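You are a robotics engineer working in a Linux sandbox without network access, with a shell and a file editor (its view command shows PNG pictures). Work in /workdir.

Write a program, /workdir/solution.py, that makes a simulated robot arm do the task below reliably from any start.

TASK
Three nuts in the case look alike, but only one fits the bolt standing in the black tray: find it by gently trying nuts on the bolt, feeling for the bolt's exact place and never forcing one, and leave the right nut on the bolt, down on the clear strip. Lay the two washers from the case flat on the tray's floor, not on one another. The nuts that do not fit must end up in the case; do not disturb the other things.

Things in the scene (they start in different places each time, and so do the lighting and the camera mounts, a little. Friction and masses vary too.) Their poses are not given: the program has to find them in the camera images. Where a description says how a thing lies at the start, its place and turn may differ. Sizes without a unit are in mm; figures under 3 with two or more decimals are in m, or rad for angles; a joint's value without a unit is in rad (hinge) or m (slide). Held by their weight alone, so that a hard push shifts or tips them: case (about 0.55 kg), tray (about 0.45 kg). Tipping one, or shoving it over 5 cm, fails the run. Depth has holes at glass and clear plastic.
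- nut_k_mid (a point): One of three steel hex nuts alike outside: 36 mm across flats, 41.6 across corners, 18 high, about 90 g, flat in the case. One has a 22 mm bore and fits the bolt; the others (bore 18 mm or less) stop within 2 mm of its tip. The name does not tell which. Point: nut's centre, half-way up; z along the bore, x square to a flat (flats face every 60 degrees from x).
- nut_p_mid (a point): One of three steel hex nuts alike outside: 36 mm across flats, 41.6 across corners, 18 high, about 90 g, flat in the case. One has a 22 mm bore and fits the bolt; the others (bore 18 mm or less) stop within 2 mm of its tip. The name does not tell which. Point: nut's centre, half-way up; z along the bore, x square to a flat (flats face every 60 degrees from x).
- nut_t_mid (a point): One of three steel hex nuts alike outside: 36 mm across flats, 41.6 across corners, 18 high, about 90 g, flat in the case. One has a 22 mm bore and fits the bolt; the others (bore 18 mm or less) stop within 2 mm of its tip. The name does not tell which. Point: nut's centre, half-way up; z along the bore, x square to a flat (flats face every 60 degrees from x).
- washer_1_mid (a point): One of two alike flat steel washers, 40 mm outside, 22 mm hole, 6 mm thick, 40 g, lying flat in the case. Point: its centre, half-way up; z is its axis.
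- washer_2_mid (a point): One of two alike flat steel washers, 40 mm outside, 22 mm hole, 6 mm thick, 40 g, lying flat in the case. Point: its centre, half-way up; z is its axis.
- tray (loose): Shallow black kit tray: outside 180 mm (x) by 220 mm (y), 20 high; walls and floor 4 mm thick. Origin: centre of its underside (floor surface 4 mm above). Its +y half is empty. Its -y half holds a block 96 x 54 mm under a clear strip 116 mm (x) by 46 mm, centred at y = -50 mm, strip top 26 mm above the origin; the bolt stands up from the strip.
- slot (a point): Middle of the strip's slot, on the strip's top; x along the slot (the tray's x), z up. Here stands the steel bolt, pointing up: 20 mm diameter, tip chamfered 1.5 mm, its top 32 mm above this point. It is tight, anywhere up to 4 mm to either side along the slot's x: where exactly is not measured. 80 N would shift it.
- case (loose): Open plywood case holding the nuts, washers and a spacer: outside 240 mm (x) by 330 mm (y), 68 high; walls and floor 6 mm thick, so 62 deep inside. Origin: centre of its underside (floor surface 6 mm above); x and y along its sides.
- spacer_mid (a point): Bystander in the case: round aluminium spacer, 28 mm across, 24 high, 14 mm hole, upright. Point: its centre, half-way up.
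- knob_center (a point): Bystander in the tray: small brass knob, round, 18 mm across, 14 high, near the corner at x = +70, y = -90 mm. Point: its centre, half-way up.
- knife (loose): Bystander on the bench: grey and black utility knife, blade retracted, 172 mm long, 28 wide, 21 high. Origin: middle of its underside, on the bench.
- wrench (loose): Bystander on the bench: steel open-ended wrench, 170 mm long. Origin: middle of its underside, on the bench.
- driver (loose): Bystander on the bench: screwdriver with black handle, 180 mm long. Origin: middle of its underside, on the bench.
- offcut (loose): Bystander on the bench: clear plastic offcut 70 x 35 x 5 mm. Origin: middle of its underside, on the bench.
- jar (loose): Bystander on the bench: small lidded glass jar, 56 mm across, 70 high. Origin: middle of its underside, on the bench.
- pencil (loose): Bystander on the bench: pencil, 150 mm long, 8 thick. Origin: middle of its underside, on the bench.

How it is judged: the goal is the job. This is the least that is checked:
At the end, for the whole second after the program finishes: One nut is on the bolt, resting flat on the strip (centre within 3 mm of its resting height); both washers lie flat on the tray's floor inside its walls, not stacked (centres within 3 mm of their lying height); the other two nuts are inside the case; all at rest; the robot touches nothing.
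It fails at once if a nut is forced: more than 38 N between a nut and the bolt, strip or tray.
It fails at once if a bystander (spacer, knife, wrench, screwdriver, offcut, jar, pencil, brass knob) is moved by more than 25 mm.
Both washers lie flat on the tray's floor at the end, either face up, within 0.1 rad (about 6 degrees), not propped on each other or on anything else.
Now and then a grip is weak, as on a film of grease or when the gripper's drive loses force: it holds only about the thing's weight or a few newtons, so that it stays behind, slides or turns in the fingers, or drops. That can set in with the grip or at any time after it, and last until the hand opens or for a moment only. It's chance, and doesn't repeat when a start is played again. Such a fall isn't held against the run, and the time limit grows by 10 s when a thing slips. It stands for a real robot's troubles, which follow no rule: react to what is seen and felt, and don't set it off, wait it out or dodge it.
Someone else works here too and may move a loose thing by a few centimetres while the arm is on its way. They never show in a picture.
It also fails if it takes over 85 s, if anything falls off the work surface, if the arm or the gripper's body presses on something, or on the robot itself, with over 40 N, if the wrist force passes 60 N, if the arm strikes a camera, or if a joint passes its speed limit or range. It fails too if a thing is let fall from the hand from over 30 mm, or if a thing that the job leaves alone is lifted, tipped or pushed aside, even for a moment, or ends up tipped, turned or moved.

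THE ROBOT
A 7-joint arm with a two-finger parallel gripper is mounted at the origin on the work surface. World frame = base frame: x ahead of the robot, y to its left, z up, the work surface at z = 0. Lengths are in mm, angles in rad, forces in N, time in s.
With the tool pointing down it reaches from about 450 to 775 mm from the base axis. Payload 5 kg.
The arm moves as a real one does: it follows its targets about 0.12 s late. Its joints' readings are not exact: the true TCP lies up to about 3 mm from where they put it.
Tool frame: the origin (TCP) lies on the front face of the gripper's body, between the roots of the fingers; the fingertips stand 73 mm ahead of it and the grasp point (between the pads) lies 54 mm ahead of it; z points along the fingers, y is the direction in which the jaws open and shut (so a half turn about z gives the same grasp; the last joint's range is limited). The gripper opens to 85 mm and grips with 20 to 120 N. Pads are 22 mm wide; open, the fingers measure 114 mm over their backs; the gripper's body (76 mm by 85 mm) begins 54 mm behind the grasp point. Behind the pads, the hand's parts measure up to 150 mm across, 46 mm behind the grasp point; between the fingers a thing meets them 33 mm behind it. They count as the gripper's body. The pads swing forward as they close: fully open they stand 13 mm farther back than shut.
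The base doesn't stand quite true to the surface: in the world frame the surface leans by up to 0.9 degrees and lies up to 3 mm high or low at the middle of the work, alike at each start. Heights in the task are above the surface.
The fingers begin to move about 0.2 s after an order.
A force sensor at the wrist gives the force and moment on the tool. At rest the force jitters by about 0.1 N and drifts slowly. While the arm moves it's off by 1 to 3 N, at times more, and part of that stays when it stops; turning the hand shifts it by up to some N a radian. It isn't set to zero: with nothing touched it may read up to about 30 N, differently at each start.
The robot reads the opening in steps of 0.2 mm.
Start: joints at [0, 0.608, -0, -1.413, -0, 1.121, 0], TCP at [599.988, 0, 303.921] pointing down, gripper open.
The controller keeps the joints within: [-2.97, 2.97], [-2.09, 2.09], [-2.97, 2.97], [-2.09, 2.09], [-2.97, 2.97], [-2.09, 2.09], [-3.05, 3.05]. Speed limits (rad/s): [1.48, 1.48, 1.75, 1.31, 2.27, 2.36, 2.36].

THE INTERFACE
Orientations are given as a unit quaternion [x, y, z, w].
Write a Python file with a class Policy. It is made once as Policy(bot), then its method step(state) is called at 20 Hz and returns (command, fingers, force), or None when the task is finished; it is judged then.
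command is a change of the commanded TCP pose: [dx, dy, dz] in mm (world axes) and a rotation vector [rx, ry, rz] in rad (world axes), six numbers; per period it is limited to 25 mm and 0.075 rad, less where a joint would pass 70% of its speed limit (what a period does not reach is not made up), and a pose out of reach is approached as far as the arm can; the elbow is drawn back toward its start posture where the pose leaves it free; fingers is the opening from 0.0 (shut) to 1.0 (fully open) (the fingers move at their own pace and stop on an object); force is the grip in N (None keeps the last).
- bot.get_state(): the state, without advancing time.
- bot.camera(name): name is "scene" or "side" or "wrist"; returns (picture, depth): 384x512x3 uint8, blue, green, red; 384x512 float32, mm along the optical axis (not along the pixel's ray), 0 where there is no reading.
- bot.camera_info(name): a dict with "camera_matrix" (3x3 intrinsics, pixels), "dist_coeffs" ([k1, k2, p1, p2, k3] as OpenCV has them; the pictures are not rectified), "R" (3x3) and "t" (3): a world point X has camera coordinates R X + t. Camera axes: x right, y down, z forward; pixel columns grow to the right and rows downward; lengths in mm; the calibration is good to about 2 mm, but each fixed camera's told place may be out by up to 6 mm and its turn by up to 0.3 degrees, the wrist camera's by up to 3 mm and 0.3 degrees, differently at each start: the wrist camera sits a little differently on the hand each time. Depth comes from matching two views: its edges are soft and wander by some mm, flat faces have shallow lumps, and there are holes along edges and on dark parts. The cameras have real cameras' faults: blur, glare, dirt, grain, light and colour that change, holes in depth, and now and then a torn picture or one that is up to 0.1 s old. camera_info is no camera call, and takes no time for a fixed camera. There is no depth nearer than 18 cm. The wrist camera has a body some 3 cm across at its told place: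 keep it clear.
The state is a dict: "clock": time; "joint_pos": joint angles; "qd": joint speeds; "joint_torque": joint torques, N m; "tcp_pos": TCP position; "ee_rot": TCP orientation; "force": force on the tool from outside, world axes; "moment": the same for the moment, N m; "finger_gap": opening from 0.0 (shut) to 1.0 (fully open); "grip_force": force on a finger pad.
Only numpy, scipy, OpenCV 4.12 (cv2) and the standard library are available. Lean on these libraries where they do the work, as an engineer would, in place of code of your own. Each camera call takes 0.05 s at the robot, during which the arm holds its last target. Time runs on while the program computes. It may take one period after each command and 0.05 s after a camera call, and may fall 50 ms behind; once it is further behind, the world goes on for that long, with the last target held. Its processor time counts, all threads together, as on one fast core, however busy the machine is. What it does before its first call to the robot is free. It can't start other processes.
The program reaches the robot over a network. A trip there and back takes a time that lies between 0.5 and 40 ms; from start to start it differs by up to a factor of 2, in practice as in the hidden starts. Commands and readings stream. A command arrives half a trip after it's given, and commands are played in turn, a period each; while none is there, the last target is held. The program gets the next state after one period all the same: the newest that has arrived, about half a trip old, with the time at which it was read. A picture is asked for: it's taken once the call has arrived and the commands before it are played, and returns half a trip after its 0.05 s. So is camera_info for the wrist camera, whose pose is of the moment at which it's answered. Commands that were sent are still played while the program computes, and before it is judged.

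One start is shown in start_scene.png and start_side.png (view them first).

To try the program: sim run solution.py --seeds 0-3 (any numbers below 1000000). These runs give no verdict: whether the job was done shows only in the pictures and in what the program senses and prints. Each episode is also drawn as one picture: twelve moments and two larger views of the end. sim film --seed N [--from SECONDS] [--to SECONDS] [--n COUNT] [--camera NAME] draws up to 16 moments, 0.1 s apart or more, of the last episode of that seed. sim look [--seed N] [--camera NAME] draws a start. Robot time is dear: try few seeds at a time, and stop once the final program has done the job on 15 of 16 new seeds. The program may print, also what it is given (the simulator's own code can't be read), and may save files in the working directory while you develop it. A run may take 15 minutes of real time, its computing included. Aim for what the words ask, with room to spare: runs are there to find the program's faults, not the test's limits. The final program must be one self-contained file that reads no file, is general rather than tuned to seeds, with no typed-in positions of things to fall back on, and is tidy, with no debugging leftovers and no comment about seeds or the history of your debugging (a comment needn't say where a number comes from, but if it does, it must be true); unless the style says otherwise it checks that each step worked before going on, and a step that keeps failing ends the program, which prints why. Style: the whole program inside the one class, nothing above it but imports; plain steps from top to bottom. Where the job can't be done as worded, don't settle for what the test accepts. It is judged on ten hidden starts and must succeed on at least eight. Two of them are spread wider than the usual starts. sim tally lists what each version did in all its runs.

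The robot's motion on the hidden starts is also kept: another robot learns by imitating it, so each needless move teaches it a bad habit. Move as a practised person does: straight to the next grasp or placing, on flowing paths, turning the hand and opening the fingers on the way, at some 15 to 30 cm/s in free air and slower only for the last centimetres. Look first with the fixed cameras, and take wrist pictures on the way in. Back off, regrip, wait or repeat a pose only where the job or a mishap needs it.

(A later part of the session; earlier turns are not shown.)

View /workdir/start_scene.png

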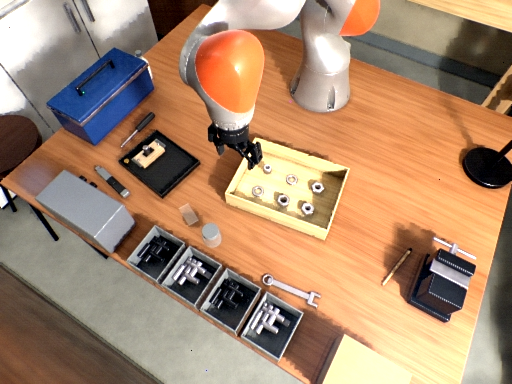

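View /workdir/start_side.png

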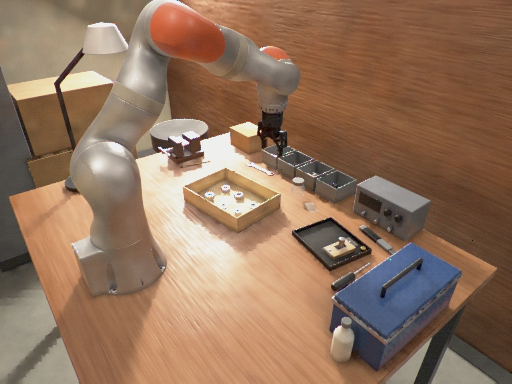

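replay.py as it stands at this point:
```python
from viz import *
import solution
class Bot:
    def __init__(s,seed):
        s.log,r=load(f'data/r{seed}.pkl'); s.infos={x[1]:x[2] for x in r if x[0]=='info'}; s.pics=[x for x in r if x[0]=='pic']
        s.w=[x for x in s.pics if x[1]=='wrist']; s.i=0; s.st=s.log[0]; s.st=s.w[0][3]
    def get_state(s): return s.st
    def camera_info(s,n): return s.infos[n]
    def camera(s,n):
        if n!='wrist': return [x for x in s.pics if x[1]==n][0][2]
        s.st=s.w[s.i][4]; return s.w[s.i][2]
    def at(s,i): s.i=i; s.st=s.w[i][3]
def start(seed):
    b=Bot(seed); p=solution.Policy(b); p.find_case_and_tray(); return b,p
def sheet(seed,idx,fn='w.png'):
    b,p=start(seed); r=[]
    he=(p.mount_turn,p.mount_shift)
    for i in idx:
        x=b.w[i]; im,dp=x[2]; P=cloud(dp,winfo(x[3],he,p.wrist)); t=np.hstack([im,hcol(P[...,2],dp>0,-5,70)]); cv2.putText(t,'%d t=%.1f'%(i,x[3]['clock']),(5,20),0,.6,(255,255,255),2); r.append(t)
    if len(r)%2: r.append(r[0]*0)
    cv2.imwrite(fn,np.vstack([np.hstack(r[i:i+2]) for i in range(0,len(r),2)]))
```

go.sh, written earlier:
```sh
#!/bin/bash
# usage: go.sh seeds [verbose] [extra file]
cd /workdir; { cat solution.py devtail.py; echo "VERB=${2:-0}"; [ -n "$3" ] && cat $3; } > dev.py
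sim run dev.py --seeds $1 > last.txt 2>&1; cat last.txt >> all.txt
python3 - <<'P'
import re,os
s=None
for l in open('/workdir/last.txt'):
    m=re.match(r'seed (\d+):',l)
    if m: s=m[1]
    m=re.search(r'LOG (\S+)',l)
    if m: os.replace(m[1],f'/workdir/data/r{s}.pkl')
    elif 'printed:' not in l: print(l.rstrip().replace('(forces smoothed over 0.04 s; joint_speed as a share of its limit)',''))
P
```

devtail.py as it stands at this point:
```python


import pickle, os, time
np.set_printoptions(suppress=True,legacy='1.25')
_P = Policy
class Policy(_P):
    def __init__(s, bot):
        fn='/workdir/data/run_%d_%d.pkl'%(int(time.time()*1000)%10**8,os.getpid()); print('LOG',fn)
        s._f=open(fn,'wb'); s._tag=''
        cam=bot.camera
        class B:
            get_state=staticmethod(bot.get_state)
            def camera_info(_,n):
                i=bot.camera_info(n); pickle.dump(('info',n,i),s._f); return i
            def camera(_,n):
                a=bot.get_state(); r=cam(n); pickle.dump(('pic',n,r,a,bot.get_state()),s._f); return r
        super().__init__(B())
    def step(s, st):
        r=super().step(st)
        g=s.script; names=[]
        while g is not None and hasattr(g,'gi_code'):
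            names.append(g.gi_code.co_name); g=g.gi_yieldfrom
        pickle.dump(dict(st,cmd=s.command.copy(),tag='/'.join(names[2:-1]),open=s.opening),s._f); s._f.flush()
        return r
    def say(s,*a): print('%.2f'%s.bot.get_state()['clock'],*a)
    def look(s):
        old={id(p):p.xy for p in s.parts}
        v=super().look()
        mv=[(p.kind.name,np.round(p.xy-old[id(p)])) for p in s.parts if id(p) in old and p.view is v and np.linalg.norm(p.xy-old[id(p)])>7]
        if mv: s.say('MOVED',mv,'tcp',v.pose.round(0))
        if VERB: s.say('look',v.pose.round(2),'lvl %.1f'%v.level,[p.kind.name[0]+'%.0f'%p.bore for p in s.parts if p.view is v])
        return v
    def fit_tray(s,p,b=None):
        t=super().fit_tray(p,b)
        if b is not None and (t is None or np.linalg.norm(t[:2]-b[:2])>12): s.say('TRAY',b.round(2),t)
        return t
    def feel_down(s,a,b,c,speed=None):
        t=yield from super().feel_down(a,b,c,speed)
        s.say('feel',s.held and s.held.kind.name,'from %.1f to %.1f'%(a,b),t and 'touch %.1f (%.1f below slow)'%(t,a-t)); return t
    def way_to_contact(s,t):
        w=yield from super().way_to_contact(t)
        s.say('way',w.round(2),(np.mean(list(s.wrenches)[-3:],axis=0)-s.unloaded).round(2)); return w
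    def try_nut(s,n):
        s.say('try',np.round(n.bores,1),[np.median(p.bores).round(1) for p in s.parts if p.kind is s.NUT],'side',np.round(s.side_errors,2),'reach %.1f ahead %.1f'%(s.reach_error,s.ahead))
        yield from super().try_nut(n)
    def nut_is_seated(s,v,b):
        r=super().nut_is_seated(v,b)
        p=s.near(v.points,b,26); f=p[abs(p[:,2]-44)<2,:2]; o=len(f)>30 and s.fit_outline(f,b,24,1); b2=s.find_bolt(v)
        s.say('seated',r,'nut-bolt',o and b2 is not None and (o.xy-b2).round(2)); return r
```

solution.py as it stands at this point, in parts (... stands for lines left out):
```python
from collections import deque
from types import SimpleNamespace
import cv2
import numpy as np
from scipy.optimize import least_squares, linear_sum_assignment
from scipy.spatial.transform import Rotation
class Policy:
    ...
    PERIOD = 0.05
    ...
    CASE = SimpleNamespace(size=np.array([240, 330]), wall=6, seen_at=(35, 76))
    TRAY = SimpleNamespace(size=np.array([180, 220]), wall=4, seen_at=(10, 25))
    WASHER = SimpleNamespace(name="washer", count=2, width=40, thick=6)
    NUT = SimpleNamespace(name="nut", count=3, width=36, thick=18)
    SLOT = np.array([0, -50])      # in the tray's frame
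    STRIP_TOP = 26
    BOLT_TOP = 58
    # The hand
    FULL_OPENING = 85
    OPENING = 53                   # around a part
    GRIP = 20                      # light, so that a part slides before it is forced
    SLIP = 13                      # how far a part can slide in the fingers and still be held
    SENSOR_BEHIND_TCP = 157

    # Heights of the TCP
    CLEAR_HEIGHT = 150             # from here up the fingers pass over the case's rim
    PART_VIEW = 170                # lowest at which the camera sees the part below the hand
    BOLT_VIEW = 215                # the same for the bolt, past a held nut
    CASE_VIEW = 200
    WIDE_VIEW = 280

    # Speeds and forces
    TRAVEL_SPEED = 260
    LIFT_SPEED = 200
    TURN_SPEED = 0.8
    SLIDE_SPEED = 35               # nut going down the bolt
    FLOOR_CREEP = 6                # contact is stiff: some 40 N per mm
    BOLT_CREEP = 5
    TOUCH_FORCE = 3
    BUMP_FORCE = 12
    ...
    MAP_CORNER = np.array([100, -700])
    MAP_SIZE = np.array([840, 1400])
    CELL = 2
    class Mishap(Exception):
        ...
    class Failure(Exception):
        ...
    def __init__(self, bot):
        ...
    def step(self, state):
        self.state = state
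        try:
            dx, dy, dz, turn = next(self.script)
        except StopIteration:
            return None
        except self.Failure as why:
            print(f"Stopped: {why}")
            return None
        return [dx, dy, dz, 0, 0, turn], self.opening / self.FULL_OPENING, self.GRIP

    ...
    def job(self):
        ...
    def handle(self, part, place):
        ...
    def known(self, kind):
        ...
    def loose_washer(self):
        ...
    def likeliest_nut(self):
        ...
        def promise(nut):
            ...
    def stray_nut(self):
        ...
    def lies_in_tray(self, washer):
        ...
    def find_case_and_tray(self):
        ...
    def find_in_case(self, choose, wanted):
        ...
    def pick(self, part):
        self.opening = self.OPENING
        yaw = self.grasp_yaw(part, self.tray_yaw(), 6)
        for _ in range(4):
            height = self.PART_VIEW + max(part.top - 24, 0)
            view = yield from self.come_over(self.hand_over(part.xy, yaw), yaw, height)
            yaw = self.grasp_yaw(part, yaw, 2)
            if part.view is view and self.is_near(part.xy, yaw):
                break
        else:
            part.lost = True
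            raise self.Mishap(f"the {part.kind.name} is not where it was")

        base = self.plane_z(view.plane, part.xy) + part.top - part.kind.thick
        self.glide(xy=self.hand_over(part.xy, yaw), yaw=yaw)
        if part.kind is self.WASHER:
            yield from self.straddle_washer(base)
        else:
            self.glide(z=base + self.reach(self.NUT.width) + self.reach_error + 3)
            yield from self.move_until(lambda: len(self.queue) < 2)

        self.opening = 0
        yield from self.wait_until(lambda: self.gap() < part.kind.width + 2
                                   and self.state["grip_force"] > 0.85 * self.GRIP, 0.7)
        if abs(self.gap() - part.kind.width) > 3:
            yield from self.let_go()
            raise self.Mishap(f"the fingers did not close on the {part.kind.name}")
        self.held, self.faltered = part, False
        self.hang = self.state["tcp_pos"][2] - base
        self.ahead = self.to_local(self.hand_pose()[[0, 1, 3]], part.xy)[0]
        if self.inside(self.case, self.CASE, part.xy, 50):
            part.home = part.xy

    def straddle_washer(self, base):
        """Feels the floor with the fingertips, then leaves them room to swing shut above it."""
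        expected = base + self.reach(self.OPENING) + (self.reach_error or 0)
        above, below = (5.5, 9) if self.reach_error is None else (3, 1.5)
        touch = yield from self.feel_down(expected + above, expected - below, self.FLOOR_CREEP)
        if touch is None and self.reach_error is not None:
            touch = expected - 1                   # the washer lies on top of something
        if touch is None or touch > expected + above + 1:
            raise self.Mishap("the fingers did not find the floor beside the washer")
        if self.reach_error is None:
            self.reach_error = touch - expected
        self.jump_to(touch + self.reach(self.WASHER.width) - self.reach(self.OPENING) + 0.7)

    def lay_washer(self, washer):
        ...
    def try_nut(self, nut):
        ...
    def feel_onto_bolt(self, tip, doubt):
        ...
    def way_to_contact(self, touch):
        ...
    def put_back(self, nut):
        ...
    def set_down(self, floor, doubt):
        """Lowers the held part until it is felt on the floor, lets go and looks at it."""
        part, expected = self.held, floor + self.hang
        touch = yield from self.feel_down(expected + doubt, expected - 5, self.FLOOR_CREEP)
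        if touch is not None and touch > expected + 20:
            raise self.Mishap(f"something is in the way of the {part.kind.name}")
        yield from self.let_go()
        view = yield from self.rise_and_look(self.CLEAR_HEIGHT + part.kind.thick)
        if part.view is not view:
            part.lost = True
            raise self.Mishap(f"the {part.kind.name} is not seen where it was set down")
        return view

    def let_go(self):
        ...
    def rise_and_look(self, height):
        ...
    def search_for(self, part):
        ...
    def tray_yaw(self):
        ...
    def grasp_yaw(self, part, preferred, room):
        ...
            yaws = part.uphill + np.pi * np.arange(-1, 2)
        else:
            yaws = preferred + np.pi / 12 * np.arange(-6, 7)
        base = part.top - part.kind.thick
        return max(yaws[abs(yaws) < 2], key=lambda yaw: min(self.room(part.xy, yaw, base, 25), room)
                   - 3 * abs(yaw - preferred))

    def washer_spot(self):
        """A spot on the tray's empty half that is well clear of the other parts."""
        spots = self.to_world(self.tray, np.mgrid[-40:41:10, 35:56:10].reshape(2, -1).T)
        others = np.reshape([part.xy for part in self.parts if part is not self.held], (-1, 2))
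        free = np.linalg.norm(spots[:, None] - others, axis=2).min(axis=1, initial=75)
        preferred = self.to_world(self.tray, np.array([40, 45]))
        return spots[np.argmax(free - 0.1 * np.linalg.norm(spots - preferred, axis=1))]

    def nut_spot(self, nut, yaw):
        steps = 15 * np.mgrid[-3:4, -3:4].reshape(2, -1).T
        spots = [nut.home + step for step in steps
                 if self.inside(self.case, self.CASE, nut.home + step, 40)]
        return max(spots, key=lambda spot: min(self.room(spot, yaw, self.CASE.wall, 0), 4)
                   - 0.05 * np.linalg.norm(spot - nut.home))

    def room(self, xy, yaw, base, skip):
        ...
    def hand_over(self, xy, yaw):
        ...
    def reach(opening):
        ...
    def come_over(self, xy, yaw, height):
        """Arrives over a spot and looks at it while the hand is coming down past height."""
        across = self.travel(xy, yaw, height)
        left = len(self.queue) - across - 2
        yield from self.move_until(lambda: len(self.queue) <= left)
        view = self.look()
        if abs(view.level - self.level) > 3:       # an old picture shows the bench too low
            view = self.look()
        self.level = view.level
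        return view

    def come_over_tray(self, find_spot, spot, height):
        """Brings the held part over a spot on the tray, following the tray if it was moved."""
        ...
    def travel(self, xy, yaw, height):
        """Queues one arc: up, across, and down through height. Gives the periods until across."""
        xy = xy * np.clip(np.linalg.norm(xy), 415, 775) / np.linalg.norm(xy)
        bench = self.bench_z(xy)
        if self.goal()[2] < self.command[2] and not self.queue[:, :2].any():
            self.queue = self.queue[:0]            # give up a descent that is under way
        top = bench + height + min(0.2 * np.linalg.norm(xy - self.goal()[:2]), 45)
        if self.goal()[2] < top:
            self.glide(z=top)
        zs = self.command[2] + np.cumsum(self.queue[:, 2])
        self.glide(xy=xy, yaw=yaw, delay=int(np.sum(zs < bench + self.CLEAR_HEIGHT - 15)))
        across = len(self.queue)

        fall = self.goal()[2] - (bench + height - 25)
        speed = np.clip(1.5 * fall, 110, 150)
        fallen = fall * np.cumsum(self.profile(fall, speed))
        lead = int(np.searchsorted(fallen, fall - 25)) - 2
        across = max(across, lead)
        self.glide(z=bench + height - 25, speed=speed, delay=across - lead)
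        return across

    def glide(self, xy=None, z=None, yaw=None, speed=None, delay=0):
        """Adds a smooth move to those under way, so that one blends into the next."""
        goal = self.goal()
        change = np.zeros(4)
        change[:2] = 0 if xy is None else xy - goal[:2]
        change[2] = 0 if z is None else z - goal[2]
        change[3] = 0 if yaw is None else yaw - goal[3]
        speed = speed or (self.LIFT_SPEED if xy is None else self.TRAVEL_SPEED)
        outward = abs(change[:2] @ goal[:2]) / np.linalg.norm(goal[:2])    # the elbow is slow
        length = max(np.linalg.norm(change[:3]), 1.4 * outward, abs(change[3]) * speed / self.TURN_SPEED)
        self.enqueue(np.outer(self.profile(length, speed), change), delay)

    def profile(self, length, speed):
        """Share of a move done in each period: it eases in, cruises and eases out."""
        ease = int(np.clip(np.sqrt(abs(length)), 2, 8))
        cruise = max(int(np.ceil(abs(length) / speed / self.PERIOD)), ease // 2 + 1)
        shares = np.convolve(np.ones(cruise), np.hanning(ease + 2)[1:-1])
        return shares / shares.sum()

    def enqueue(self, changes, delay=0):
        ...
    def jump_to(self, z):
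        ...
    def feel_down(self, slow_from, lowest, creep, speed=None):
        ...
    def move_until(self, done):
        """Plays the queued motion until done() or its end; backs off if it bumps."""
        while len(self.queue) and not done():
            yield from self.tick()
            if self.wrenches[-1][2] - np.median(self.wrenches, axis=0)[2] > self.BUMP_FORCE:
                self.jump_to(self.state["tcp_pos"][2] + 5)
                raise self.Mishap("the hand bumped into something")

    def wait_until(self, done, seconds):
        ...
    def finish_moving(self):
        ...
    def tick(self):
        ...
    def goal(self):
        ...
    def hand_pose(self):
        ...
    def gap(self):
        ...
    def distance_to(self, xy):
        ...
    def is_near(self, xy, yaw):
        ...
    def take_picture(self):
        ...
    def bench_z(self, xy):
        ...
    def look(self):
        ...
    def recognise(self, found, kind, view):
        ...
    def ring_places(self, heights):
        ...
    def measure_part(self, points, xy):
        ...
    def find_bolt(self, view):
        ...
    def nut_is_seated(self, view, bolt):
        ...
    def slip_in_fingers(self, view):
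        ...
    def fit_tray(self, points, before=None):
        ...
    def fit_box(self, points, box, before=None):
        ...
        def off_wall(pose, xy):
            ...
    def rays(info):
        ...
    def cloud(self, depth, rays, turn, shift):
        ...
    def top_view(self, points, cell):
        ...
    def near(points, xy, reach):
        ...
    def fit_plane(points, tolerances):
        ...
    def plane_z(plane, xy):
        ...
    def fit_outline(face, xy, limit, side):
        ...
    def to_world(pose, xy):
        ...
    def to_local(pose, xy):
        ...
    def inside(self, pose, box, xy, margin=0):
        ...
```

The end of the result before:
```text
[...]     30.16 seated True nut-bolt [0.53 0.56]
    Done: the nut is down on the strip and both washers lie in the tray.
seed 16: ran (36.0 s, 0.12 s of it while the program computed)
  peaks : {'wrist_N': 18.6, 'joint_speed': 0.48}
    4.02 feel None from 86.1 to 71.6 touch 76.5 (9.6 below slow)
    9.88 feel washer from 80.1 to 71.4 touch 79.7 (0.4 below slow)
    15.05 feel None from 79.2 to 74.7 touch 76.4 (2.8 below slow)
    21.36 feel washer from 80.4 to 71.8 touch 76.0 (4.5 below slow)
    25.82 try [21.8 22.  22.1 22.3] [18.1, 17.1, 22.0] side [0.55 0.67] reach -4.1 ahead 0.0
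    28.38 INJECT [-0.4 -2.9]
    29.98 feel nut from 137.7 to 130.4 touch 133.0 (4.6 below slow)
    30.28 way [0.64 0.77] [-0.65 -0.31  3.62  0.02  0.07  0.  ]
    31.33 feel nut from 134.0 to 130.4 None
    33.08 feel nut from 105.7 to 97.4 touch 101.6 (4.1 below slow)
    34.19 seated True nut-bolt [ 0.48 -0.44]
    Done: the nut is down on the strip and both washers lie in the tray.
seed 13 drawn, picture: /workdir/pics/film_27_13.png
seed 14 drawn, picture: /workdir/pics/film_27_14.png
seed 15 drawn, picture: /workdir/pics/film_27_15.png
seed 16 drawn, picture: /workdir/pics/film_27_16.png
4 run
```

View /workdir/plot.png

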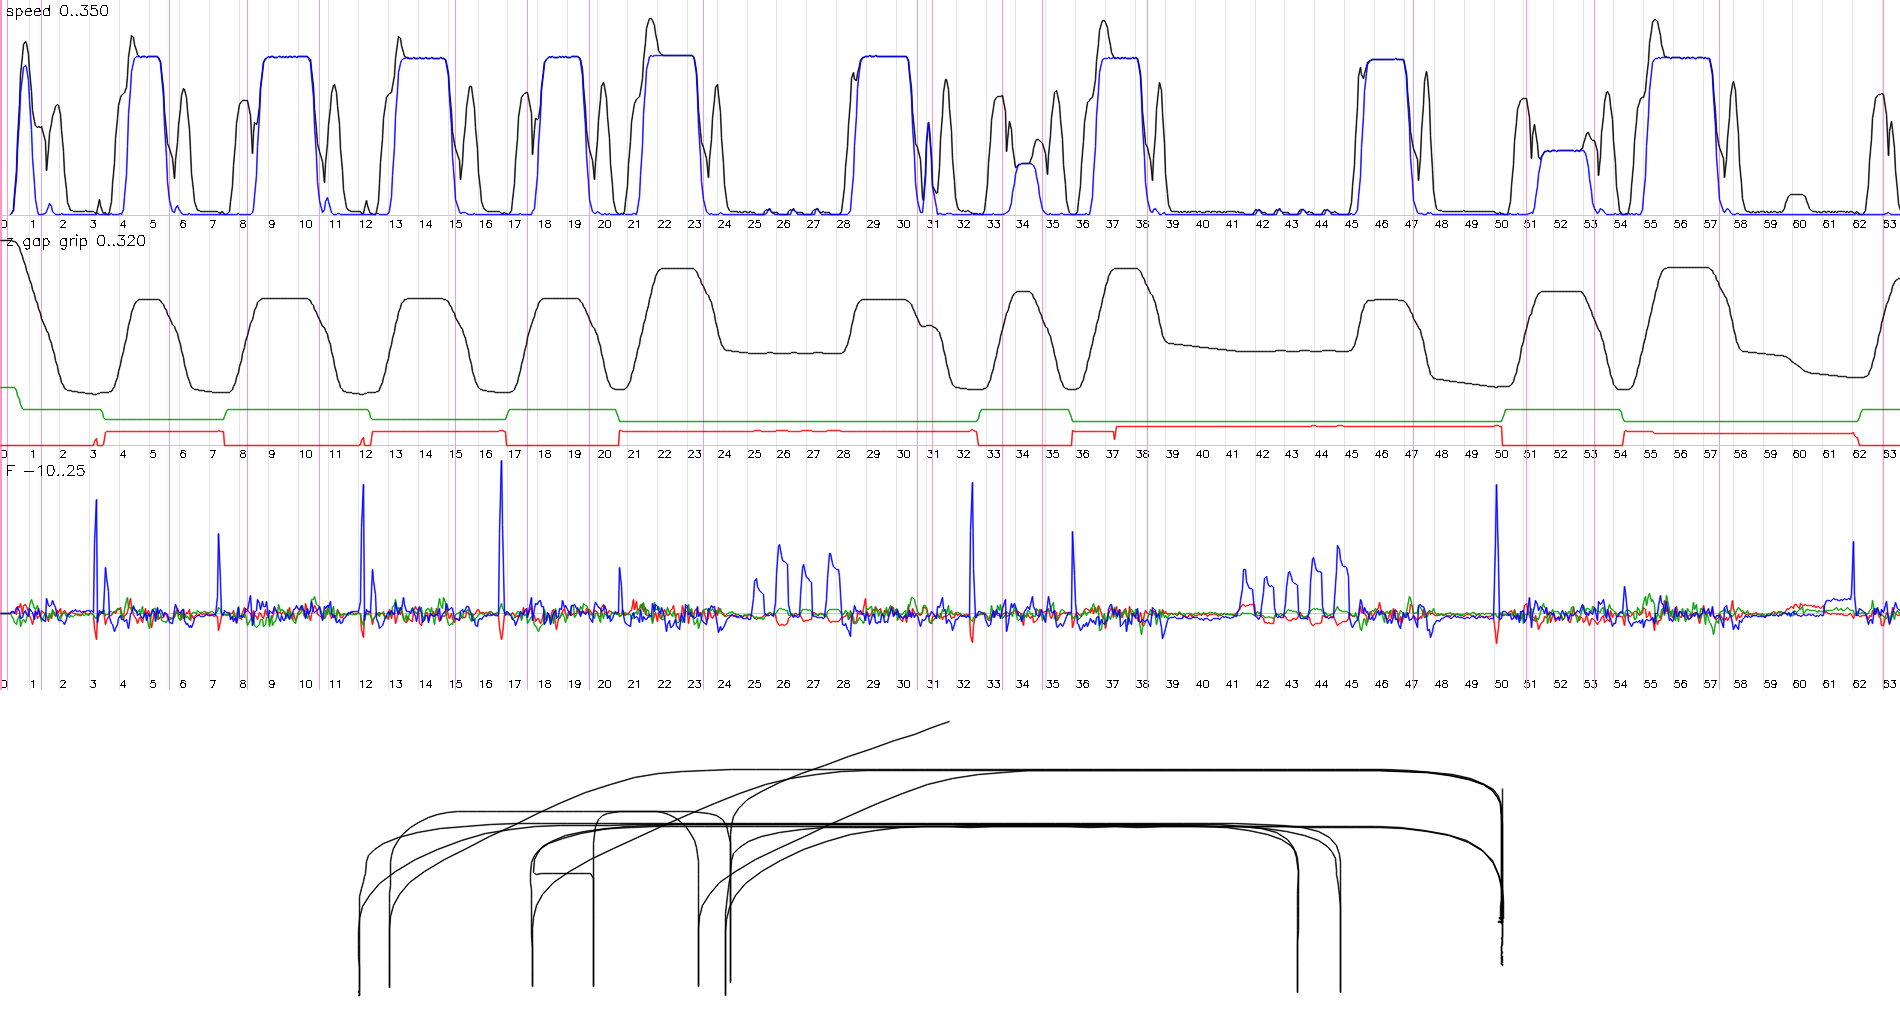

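```bash
cd /workdir; python3 - <<'E'
s=open('solution.py').read()
def rep(a,b):
    global s
    assert s.count(a)==1,(s.count(a),a); s=s.replace(a,b)
def between(a,b,new):
    global s
    i=s.index(a); j=s.index(b,i); s=s[:i]+new+s[j:]
rep('''        if self.inside(self.case, self.CASE, part.xy, 50):
            part.home = part.xy
''','''        if self.inside(self.case, self.CASE, part.xy, 50):
            part.home = part.xy
        row, column = ((part.xy - self.MAP_CORNER) // self.CELL).astype(int)
        cv2.circle(self.map, (column, row), 26 // self.CELL, 0, cv2.FILLED)
''')
rep("    # Heights of the TCP\n","    # Distances of the TCP from the base axis\n    NEAREST = 420\n    FARTHEST = 775\n\n    # Heights of the TCP\n")
rep("np.clip(np.linalg.norm(xy), 415, 775)","np.clip(np.linalg.norm(xy), self.NEAREST, self.FARTHEST)")
between("        outward = abs(","    def profile(",'''
        # The elbow limits how fast the hand can go in or out, the more so the straighter it is.
        ends = np.array([goal[:2], goal[:2] + change[:2]])
        radii = np.linalg.norm(ends, axis=1)
        stretch = abs(ends @ change[:2]) / radii * np.interp(radii, (500, 700, 775), (1, 1.5, 2.2))
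        length = max(np.linalg.norm(change[:3]), *stretch, abs(change[3]) * speed / self.TURN_SPEED)
        path = np.outer(np.r_[0, np.cumsum(self.profile(length, speed))], change)

        # A straight line that passes too near the base is bent around it.
        line = goal[:2] + path[:, :2]
        inner = min(self.NEAREST, *radii)
        path[:, :2] += line * np.maximum(inner / np.linalg.norm(line, axis=1, keepdims=True) - 1, 0).round(6)
        self.enqueue(np.diff(path, axis=0), delay)

''')
rep('''        self.level = view.level
        return view
''','''        self.level = view.level
        if np.linalg.norm(view.pose[:2] - self.command[:2]) > 4:
            self.command = np.r_[view.pose[:2], self.command[2:]]     # the move was cut short
        return view
''')
between("    def washer_spot(","    def nut_spot(",'''    def washer_spot(self):
        """A spot on the tray's empty half, clear of the other parts and in easy reach."""
        spots = self.to_world(self.tray, np.mgrid[-50:51:10, 25:56:10].reshape(2, -1).T)
        others = np.reshape([part.xy for part in self.parts if part is not self.held], (-1, 2))
        free = np.linalg.norm(spots[:, None] - others, axis=2).min(axis=1, initial=65)
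        radii = np.linalg.norm(spots, axis=1)
        strain = abs(radii - np.clip(radii, self.NEAREST + 20, self.FARTHEST - 20))
        preferred = self.to_world(self.tray, np.array([30, 45]))
        return spots[np.argmax(free - strain - 0.1 * np.linalg.norm(spots - preferred, axis=1))]

''')
open('solution.py','w').write(s)
E
sed -i "s/        s.say('feel',s.held and/        if VERB or t is not None and (a-t<1.5 or a-t>11): s.say('feel',s.faltered,s.held and/" devtail.py
./go.sh 20-31 | grep -v drawn
```

```text
seed 20: ran (9.37 s, 0.13 s of it while the program computed)
  peaks : {'wrist_N': 16.8, 'joint_speed': 0.4}
    4.8 s: the fingers did not find the floor beside the washer
    4.8 s: the hand bumped into something
    8.0 s: the fingers did not find the floor beside the washer
    8.1 s: the hand bumped into something
    Stopped: a washer is not in its place after four attempts
seed 21: ran (7.82 s, 0.13 s of it while the program computed)
  peaks : {'wrist_N': 16.16, 'joint_speed': 0.33}
    3.4 s: the fingers did not find the floor beside the washer
    3.5 s: the hand bumped into something
    6.5 s: the fingers did not find the floor beside the washer
    6.5 s: the hand bumped into something
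    Stopped: a washer is not in its place after four attempts
seed 22: ran (7.45 s, 0.14 s of it while the program computed)
  peaks : {'wrist_N': 17.06, 'joint_speed': 0.35}
    3.3 s: the fingers did not find the floor beside the washer
    3.3 s: the hand bumped into something
    6.1 s: the fingers did not find the floor beside the washer
    6.1 s: the hand bumped into something
    Stopped: a washer is not in its place after four attempts
seed 23: ran (8.41 s, 0.13 s of it while the program computed)
  peaks : {'wrist_N': 14.41, 'joint_speed': 0.32}
    3.7 s: the fingers did not find the floor beside the washer
    3.7 s: the hand bumped into something
    7.0 s: the fingers did not find the floor beside the washer
    7.1 s: the hand bumped into something
    Stopped: a washer is not in its place after four attempts
seed 24: ran (7.7 s, 0.12 s of it while the program computed)
  peaks : {'wrist_N': 16.77, 'joint_speed': 0.28}
    3.3 s: the fingers did not find the floor beside the washer
    3.4 s: the hand bumped into something
    6.3 s: the fingers did not find the floor beside the washer
    6.4 s: the hand bumped into something
    Stopped: a washer is not in its place after four attempts
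seed 25: ran (7.75 s, 0.12 s of it while the program computed)
  peaks : {'wrist_N': 17.25, 'joint_speed': 0.28}
    3.4 s: the fingers did not find the floor beside the washer
    3.4 s: the hand bumped into something
    6.4 s: the fingers did not find the floor beside the washer
    6.4 s: the hand bumped into something
    Stopped: a washer is not in its place after four attempts
seed 26: ran (8.11 s, 0.18 s of it while the program computed)
  peaks : {'wrist_N': 14.23, 'joint_speed': 0.31}
    3.6 s: the fingers did not find the floor beside the washer
    3.6 s: the hand bumped into something
    6.8 s: the fingers did not find the floor beside the washer
    6.8 s: the hand bumped into something
    Stopped: a washer is not in its place after four attempts
seed 27: ran (7.41 s, 0.18 s of it while the program computed)
  peaks : {'wrist_N': 15.59, 'joint_speed': 0.27}
    3.2 s: the fingers did not find the floor beside the washer
    3.3 s: the hand bumped into something
    6.0 s: the fingers did not find the floor beside the washer
    6.1 s: the hand bumped into something
    Stopped: a washer is not in its place after four attempts
seed 28: ran (8.42 s, 0.13 s of it while the program computed)
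  peaks : {'wrist_N': 13.02, 'joint_speed': 0.36}
    4.3 s: the fingers did not find the floor beside the washer
    4.4 s: the hand bumped into something
    7.1 s: the fingers did not find the floor beside the washer
    7.1 s: the hand bumped into something
    Stopped: a washer is not in its place after four attempts
seed 29: ran (9.42 s, 0.13 s of it while the program computed)
  peaks : {'wrist_N': 20.21, 'joint_speed': 0.41}
    4.8 s: the fingers did not find the floor beside the washer
    4.9 s: the hand bumped into something
    8.1 s: the fingers did not find the floor beside the washer
    8.1 s: the hand bumped into something
    Stopped: a washer is not in its place after four attempts
seed 30: ran (7.21 s, 0.12 s of it while the program computed)
  peaks : {'wrist_N': 24.34, 'joint_speed': 0.57}
    3.1 s: the fingers did not find the floor beside the washer
    3.2 s: the hand bumped into something
    5.8 s: the fingers did not find the floor beside the washer
    5.9 s: the hand bumped into something
    Stopped: a washer is not in its place after four attempts
seed 31: ran (8.62 s, 0.13 s of it while the program computed)
  peaks : {'wrist_N': 20.49, 'joint_speed': 0.32}
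    3.6 s: the fingers did not find the floor beside the washer
    3.7 s: the hand bumped into something
    7.3 s: the fingers did not find the floor beside the washer
    7.3 s: the hand bumped into something
    Stopped: a washer is not in its place after four attempts
12 run
```

```bash
cd /workdir; sed -i "s/(t,a-t)); return t/(t,a-t))\n        return t/" devtail.py; python3 - <<'E'
s=open('solution.py').read()
def rep(a,b):
    global s
    assert s.count(a)==1,(s.count(a),a); s=s.replace(a,b)
rep('raise self.Mishap("the fingers did not find the floor beside the washer")','yield from self.back_off("the fingers did not find the floor beside the washer")')
rep('raise self.Mishap(f"something is in the way of the {part.kind.name}")','yield from self.back_off(f"something is in the way of the {part.kind.name}")')
rep('''            if self.wrenches[-1][2] - np.median(self.wrenches, axis=0)[2] > self.BUMP_FORCE:
                self.jump_to(self.state["tcp_pos"][2] + 5)
                raise self.Mishap("the hand bumped into something")
''','''            push = (self.wrenches[-1] - np.median(self.wrenches, axis=0))[:3]
            if np.linalg.norm(push) > self.BUMP_FORCE and self.command[2] <= self.sent[0][2]:
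                yield from self.back_off("the hand bumped into something")

    def back_off(self, why):
        self.queue = np.array([self.hand_pose() + (0, 0, 5, 0) - self.command])
        yield from self.finish_moving()
        raise self.Mishap(why)
''')
rep("except self.Failure as why:","except (self.Failure, self.Mishap) as why:")
open('solution.py','w').write(s)
E
./go.sh 20-23 | grep -v drawn
```

```text
seed 20: ran (32.69 s, 0.13 s of it while the program computed)
  peaks : {'wrist_N': 25.66, 'joint_speed': 0.4}
    23.17 try [22.7 21.7 21.9] [18.4, 17.5, 21.9] side [0.29 0.26] reach -3.0 ahead 0.0
    30.88 seated True nut-bolt [-0.22  0.09]
    Done: the nut is down on the strip and both washers lie in the tray.
seed 21: ran (28.29 s, 0.12 s of it while the program computed)
  peaks : {'wrist_N': 20.64, 'joint_speed': 0.37}
    19.46 try [23.1 22.5 22.4] [22.5, 17.0, 17.5] side [-0.13 -0.17] reach -1.3 ahead -0.0
    26.48 seated True nut-bolt [0.13 0.03]
    Done: the nut is down on the strip and both washers lie in the tray.
seed 22: ran (29.92 s, 0.13 s of it while the program computed)
  peaks : {'wrist_N': 14.19, 'joint_speed': 0.49}
    21.13 try [22.8 22.2 22.1 22.4] [18.5, 22.3, 17.0] side [-0.31 -0.19] reach -0.9 ahead -0.0
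    28.12 seated True nut-bolt [0.52 0.19]
    Done: the nut is down on the strip and both washers lie in the tray.
seed 23: ran (31.87 s, 0.12 s of it while the program computed)
  peaks : {'wrist_N': 16.28, 'joint_speed': 0.4}
    22.12 try [22.5 22.4] [17.4, 22.5, 18.6] side [-0.29 -0.27] reach -3.3 ahead -0.0
    30.06 seated True nut-bolt [-0.97 -0.21]
    Done: the nut is down on the strip and both washers lie in the tray.
4 run
```

```bash
cd /workdir; ./go.sh 24-35 | grep -v drawn
```

```text
seed 24: ran (35.03 s, 0.12 s of it while the program computed)
  peaks : {'wrist_N': 18.28, 'joint_speed': 0.48}
    14.0 s: the washer slipped from the fingers
    24.74 MOVED [('nut', array([-7.,  3.]))] tcp [ 478. -213.  191.    1.]
    25.74 try [22.2 22.  22.4 22.2 22.6 22.1] [22.2, 17.0, 18.1] side [2.62 2.69] reach 0.3 ahead 0.0
    33.23 seated True nut-bolt [0.94 0.16]
    Done: the nut is down on the strip and both washers lie in the tray.
seed 25: ran (29.65 s, 0.12 s of it while the program computed)
  peaks : {'wrist_N': 23.81, 'joint_speed': 0.39}
    20.62 try [22.4 22.2] [17.7, 22.3, 18.1] side [2.37 2.66] reach -1.5 ahead 0.0
    27.84 seated True nut-bolt [-0.06  0.49]
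    Done: the nut is down on the strip and both washers lie in the tray.
seed 26: ran (30.77 s, 0.12 s of it while the program computed)
  peaks : {'wrist_N': 16.87, 'joint_speed': 0.4}
    21.49 try [23.1 22.  21.9] [22.0, 16.8, 18.3] side [0.92 1.1 ] reach -2.2 ahead -0.0
    28.96 seated True nut-bolt [-0.67  0.35]
    Done: the nut is down on the strip and both washers lie in the tray.
seed 27: ran (28.42 s, 0.12 s of it while the program computed)
  peaks : {'wrist_N': 13.74, 'joint_speed': 0.47}
    20.02 try [22.4 22.6] [17.7, 22.5, 18.5] side [-1.97 -1.91] reach -0.1 ahead 0.0
    26.61 seated True nut-bolt [0.79 0.04]
    Done: the nut is down on the strip and both washers lie in the tray.
seed 28: ran (30.61 s, 0.13 s of it while the program computed)
  peaks : {'wrist_N': 15.6, 'joint_speed': 0.36}
    21.62 try [22.6 22.1 22.6 22.1 22.2] [18.2, 22.2, 16.7] side [1.65 1.62] reach -0.0 ahead -0.0
    28.80 seated True nut-bolt [ 0.17 -0.04]
    Done: the nut is down on the strip and both washers lie in the tray.
seed 29: ran (33.37 s, 0.18 s of it while the program computed)
  peaks : {'wrist_N': 18.64, 'joint_speed': 0.47}
    23.53 try [22.5 22.2] [16.9, 18.6, 22.4] side [0.08 0.15] reach -3.3 ahead -0.0
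    31.56 seated True nut-bolt [-0.86 -0.08]
    Done: the nut is down on the strip and both washers lie in the tray.
seed 30: ran (28.62 s, 0.12 s of it while the program computed)
  peaks : {'wrist_N': 22.41, 'joint_speed': 0.57}
    19.33 try [21.3 22.4] [17.8, 21.9, 17.0] side [0.67 0.44] reach -0.0 ahead -0.0
    26.81 seated True nut-bolt [-0.31  0.78]
    Done: the nut is down on the strip and both washers lie in the tray.
seed 31: ran (32.77 s, 0.13 s of it while the program computed)
  peaks : {'wrist_N': 18.77, 'joint_speed': 0.52}
    23.74 try [23.1 22.  22.6 21.6 22.3] [18.7, 22.3, 17.1] side [-2.37 -2.33] reach -0.9 ahead 0.0
    30.97 seated True nut-bolt [ 1.06 -0.44]
    Done: the nut is down on the strip and both washers lie in the tray.
seed 32: ran (36.75 s, 0.18 s of it while the program computed)
  peaks : {'wrist_N': 19.21, 'joint_speed': 0.44}
    27.02 try [22.1 22.8 22.  21.9 22.2] [17.0, 22.1] side [0.81 0.73] reach -3.6 ahead -0.0
    34.94 seated True nut-bolt [ 0.9  -0.29]
    Done: the nut is down on the strip and both washers lie in the tray.
seed 33: ran (34.14 s, 0.17 s of it while the program computed)
  peaks : {'wrist_N': 18.35, 'joint_speed': 0.5}
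    25.45 try [22.8 22.6 22. ] [22.6, 19.1, 17.1] side [0.32 0.15] reach -0.9 ahead -0.0
    32.33 seated True nut-bolt [ 0.62 -0.13]
    Done: the nut is down on the strip and both washers lie in the tray.
seed 34: ran (31.02 s, 0.09 s of it while the program computed)
  peaks : {'wrist_N': 19.25, 'joint_speed': 0.37}
    21.70 try [21.3 22.  21.8 22.3 22. ] [17.3, 22.0, 18.1] side [1.35 1.45] reach -0.9 ahead 0.0
    29.22 seated True nut-bolt [-1.01 -0.61]
    Done: the nut is down on the strip and both washers lie in the tray.
seed 35: ran (32.14 s, 0.13 s of it while the program computed)
  peaks : {'wrist_N': 18.26, 'joint_speed': 0.51}
    22.90 try [22.7 22.5] [18.5, 22.6, 17.2] side [-0.18 -0.19] reach 0.3 ahead -0.0
    30.33 seated True nut-bolt [0.81 0.37]
    Done: the nut is down on the strip and both washers lie in the tray.
12 run
```

```bash
cd /workdir; cat > stats.py <<'E'
from replay import *
import sys
for seed in range(int(sys.argv[1]),int(sys.argv[2])+1):
    try: b,p=start(seed)
    except FileNotFoundError: continue
    log=b.log; t=np.array([l['clock'] for l in log]);P=np.array([l['tcp_pos'] for l in log]);C=np.array([l['cmd'] for l in log])
    v=np.linalg.norm(np.diff(P,axis=0),axis=1)/np.diff(t); hov=np.sum(np.diff(t)[(v<40)&(P[1:,2]>150)&(t[1:]>.7)])
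    g=[i for i in range(1,len(log)) if (log[i]['open']==0)!=(log[i-1]['open']==0)]
    way=np.r_[P[:1],P[g]][:,:2]; ratio=np.linalg.norm(np.diff(P[:,:2],axis=0),axis=1).sum()/np.linalg.norm(np.diff(way,axis=0),axis=1).sum()
    sh=[]
    for i in range(len(b.w)):
        b.at(i); vw=p.take_picture()
        if i and p.inside(p.case,p.CASE,vw.pose[:2],-60):
            c=p.fit_box(vw.points,p.CASE,p.case); sh.append(-1 if c is None else int(np.linalg.norm(c[:2]-p.case[:2])))
    print(seed,'T%.1f hover %.2f xy-ratio %.2f vmax %d pics %d'%(t[-1],hov,ratio,v.max(),len(b.w)),'yaws',C[g,3].round(1),'case',p.case*[1,1,57.3],'shift',sh)
E
python3 stats.py 0 35; python3 plot.py 32
```

View /workdir/plot.png

```text
0 T29.8 hover 0.97 xy-ratio 1.03 vmax 347 pics 13 yaws [0.2 0.2 0.7 0.2 0.3 0.2] case [518.17 174.19  -9.1 ] shift [4, 6, 5, 5, 5, 6]
1 T33.6 hover 0.45 xy-ratio 1.06 vmax 341 pics 11 yaws [-0.6 -0.1 -0.6 -0.1 -0.1 -0.1] case [ 486.68 -190.24    9.07] shift [5, 4, 4, 4]
2 T34.3 hover 0.45 xy-ratio 1.06 vmax 341 pics 12 yaws [-0.3 -0.3 -0.  -0.3  0.8 -0.3] case [435.16 305.23  -6.62] shift [6, 6, 6, 6, 7]
3 T33.0 hover 0.15 xy-ratio 1.03 vmax 321 pics 11 yaws [-0.5 -0.2 -0.2 -0.2  0.6 -0.2] case [ 523.44 -193.69    1.65] shift [3, 1, 2, 0]
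4 T30.4 hover 1.88 xy-ratio 1.03 vmax 320 pics 13 yaws [-1.  -0.2 -0.2 -0.2  0.4  0.4  0.4 -0.2] case [537.01 102.73  -6.54] shift [5, 6, 42, 4, 5, 4]
5 T30.4 hover 0.15 xy-ratio 1.01 vmax 319 pics 11 yaws [-0.3 -0.3 -0.3 -0.3  0.8 -0.3] case [ 461.74 -162.3    -2.93] shift [6, 5, 7, 6]
6 T26.9 hover 0.15 xy-ratio 1.02 vmax 318 pics 10 yaws [-0.1 -0.1 -0.1 -0.1 -0.5 -0.1] case [538.41 153.2   -2.06] shift [4, 4, 6]
7 T34.3 hover 0.51 xy-ratio 1.04 vmax 321 pics 13 yaws [0.2 0.2 0.2 0.2 1.5 1.5 1.5 0.2] case [ 493.46 -150.99   -5.21] shift [9, 9, 6, 3, 5, 4]
8 T26.8 hover 1.37 xy-ratio 1.02 vmax 316 pics 11 yaws [-0.1 -0.1 -0.6 -0.1 -0.7 -0.1] case [485.87 135.11   5.65] shift [6, 7, 9, 5]
9 T29.0 hover 0.15 xy-ratio 1.02 vmax 320 pics 10 yaws [ 0.3  0.3  0.3  0.3 -0.   0.3] case [ 590.98 -150.97    5.47] shift [13, 12, 12]
10 T29.8 hover 0.15 xy-ratio 1.01 vmax 356 pics 11 yaws [0.8 0.2 0.8 0.3 0.3 0.3] case [561.89 250.26  -6.21] shift [5, 2, 3, 5]
11 T63.6 hover 0.67 xy-ratio 1.66 vmax 320 pics 19 yaws [-0.3 -0.3 -0.2 -0.2  0.8 -0.2  0.4 -0.2 -1.6 -0.2] case [547.01 200.89  -6.91] shift [3, 7, 5, 2, 2, 3, 5, 1, 2, 5]
12 T62.4 hover 0.52 xy-ratio 1.65 vmax 323 pics 20 yaws [-0.8 -0.3 -0.3 -0.3  0.1 -0.3  0.9 -0.3 -0.2 -0.3] case [ 465.07 -249.47   -5.47] shift [11, 10, 10, 10, 9, 10, 8, 6, 7, 7, 11]
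13 T33.0 hover 1.27 xy-ratio 1.02 vmax 304 pics 11 yaws [-0.3 -0.3 -0.3 -0.3  0.9 -0.3] case [ 478.98 -116.66   -4.93] shift [6, 5, 8, 5]
14 T33.9 hover 0.10 xy-ratio 1.02 vmax 315 pics 10 yaws [0.2 0.2 0.2 0.2 0.2 0.2] case [ 534.98 -212.93    6.32] shift [5, 4, 6]
15 T30.7 hover 0.15 xy-ratio 1.04 vmax 316 pics 11 yaws [-0.1 -0.1 -0.1 -0.1 -1.4 -0.1] case [477.55 213.06  -7.09] shift [6, 3, 5, 46]
16 T34.7 hover 0.10 xy-ratio 1.05 vmax 318 pics 11 yaws [0.2 0.2 0.3 0.3 1.4 0.3] case [ 530.2  -214.39   -2.22] shift [1, 4, 2, 3]
20 T31.4 hover 0.36 xy-ratio 1.03 vmax 349 pics 12 yaws [0.3 0.3 0.4 0.4 0.6 0.3] case [ 444.94 -249.      1.17] shift [0, 2, 4, 1, 3]
21 T27.0 hover 0.10 xy-ratio 1.01 vmax 317 pics 10 yaws [-0.3 -0.3 -0.3 -0.3  0.4 -0.3] case [566.61 177.72  -6.51] shift [5, 5, 3]
22 T28.6 hover 0.15 xy-ratio 1.01 vmax 320 pics 10 yaws [0.2 0.2 0.2 0.2 0.5 0.2] case [ 553.16 -133.69    2.33] shift [8, 7, 7]
23 T30.6 hover 0.10 xy-ratio 1.01 vmax 319 pics 10 yaws [-0.2 -0.2 -0.2 -0.2 -1.1 -0.2] case [586.93 169.92  -6.47] shift [7, 9, 9]
24 T33.7 hover 0.82 xy-ratio 1.02 vmax 322 pics 13 yaws [-0.6 -0.3 -0.3 -0.3 -0.3 -0.3  0.8 -0.3] case [ 509.36 -129.5     0.91] shift [6, 8, 6, 6, 6, 5]
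25 T28.3 hover 0.46 xy-ratio 1.01 vmax 318 pics 11 yaws [0.2 0.2 0.2 0.2 0.6 0.2] case [532.97 146.07  -2.2 ] shift [2, 5, 3, 3]
26 T29.5 hover 0.15 xy-ratio 1.01 vmax 320 pics 10 yaws [-0.2 -0.2 -0.2 -0.2  0.2 -0.2] case [534.73 250.41   2.78] shift [3, 4, 5]
27 T27.1 hover 0.15 xy-ratio 1.02 vmax 291 pics 10 yaws [-0.2 -0.2 -0.2 -0.2  0.6 -0.2] case [ 561.25 -134.38   -2.08] shift [8, 6, 3]
28 T29.3 hover 0.15 xy-ratio 1.05 vmax 325 pics 12 yaws [0.3 0.3 0.3 0.3 0.6 0.3] case [466.19 289.89  -9.11] shift [5, 6, 5, 5, 4]
29 T32.1 hover 0.20 xy-ratio 1.04 vmax 317 pics 11 yaws [-0.1 -0.1 -0.1 -0.1 -1.1 -0.1] case [534.88 309.89  -2.93] shift [1, 3, 0, 0]
30 T27.3 hover 0.15 xy-ratio 1.01 vmax 329 pics 11 yaws [-0.3 -0.3 -0.3 -0.3 -0.9 -0.3] case [521.59 134.3    1.74] shift [1, 1, 0, 3]
31 T31.5 hover 0.15 xy-ratio 1.02 vmax 340 pics 11 yaws [-0.8 -0.2 -0.2 -0.2 -0.  -0.2] case [ 510.51 -289.63    1.1 ] shift [8, 11, 10, 12]
32 T35.4 hover 0.37 xy-ratio 1.02 vmax 367 pics 12 yaws [ 0.1  0.1  0.1  0.1 -0.1  0.1] case [ 443.4  -288.61   -2.56] shift [4, 5, 6, 4]
33 T32.8 hover 0.15 xy-ratio 1.01 vmax 470 pics 11 yaws [ 0.   0.   0.   0.  -0.7  0. ] case [ 550.94 -298.6    -5.14] shift [11, 12, 8, 8]
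34 T29.7 hover 0.73 xy-ratio 1.03 vmax 317 pics 12 yaws [ 0.3  0.3  0.3  0.3 -0.2  0.3] case [552.8  259.1    2.41] shift [3, 2, 3, 3]
35 T30.8 hover 0.15 xy-ratio 1.01 vmax 432 pics 11 yaws [0.3 0.3 0.3 0.3 0.4 0.3] case [ 441.37 -261.38    9.11] shift [5, 5, 6, 5]
```

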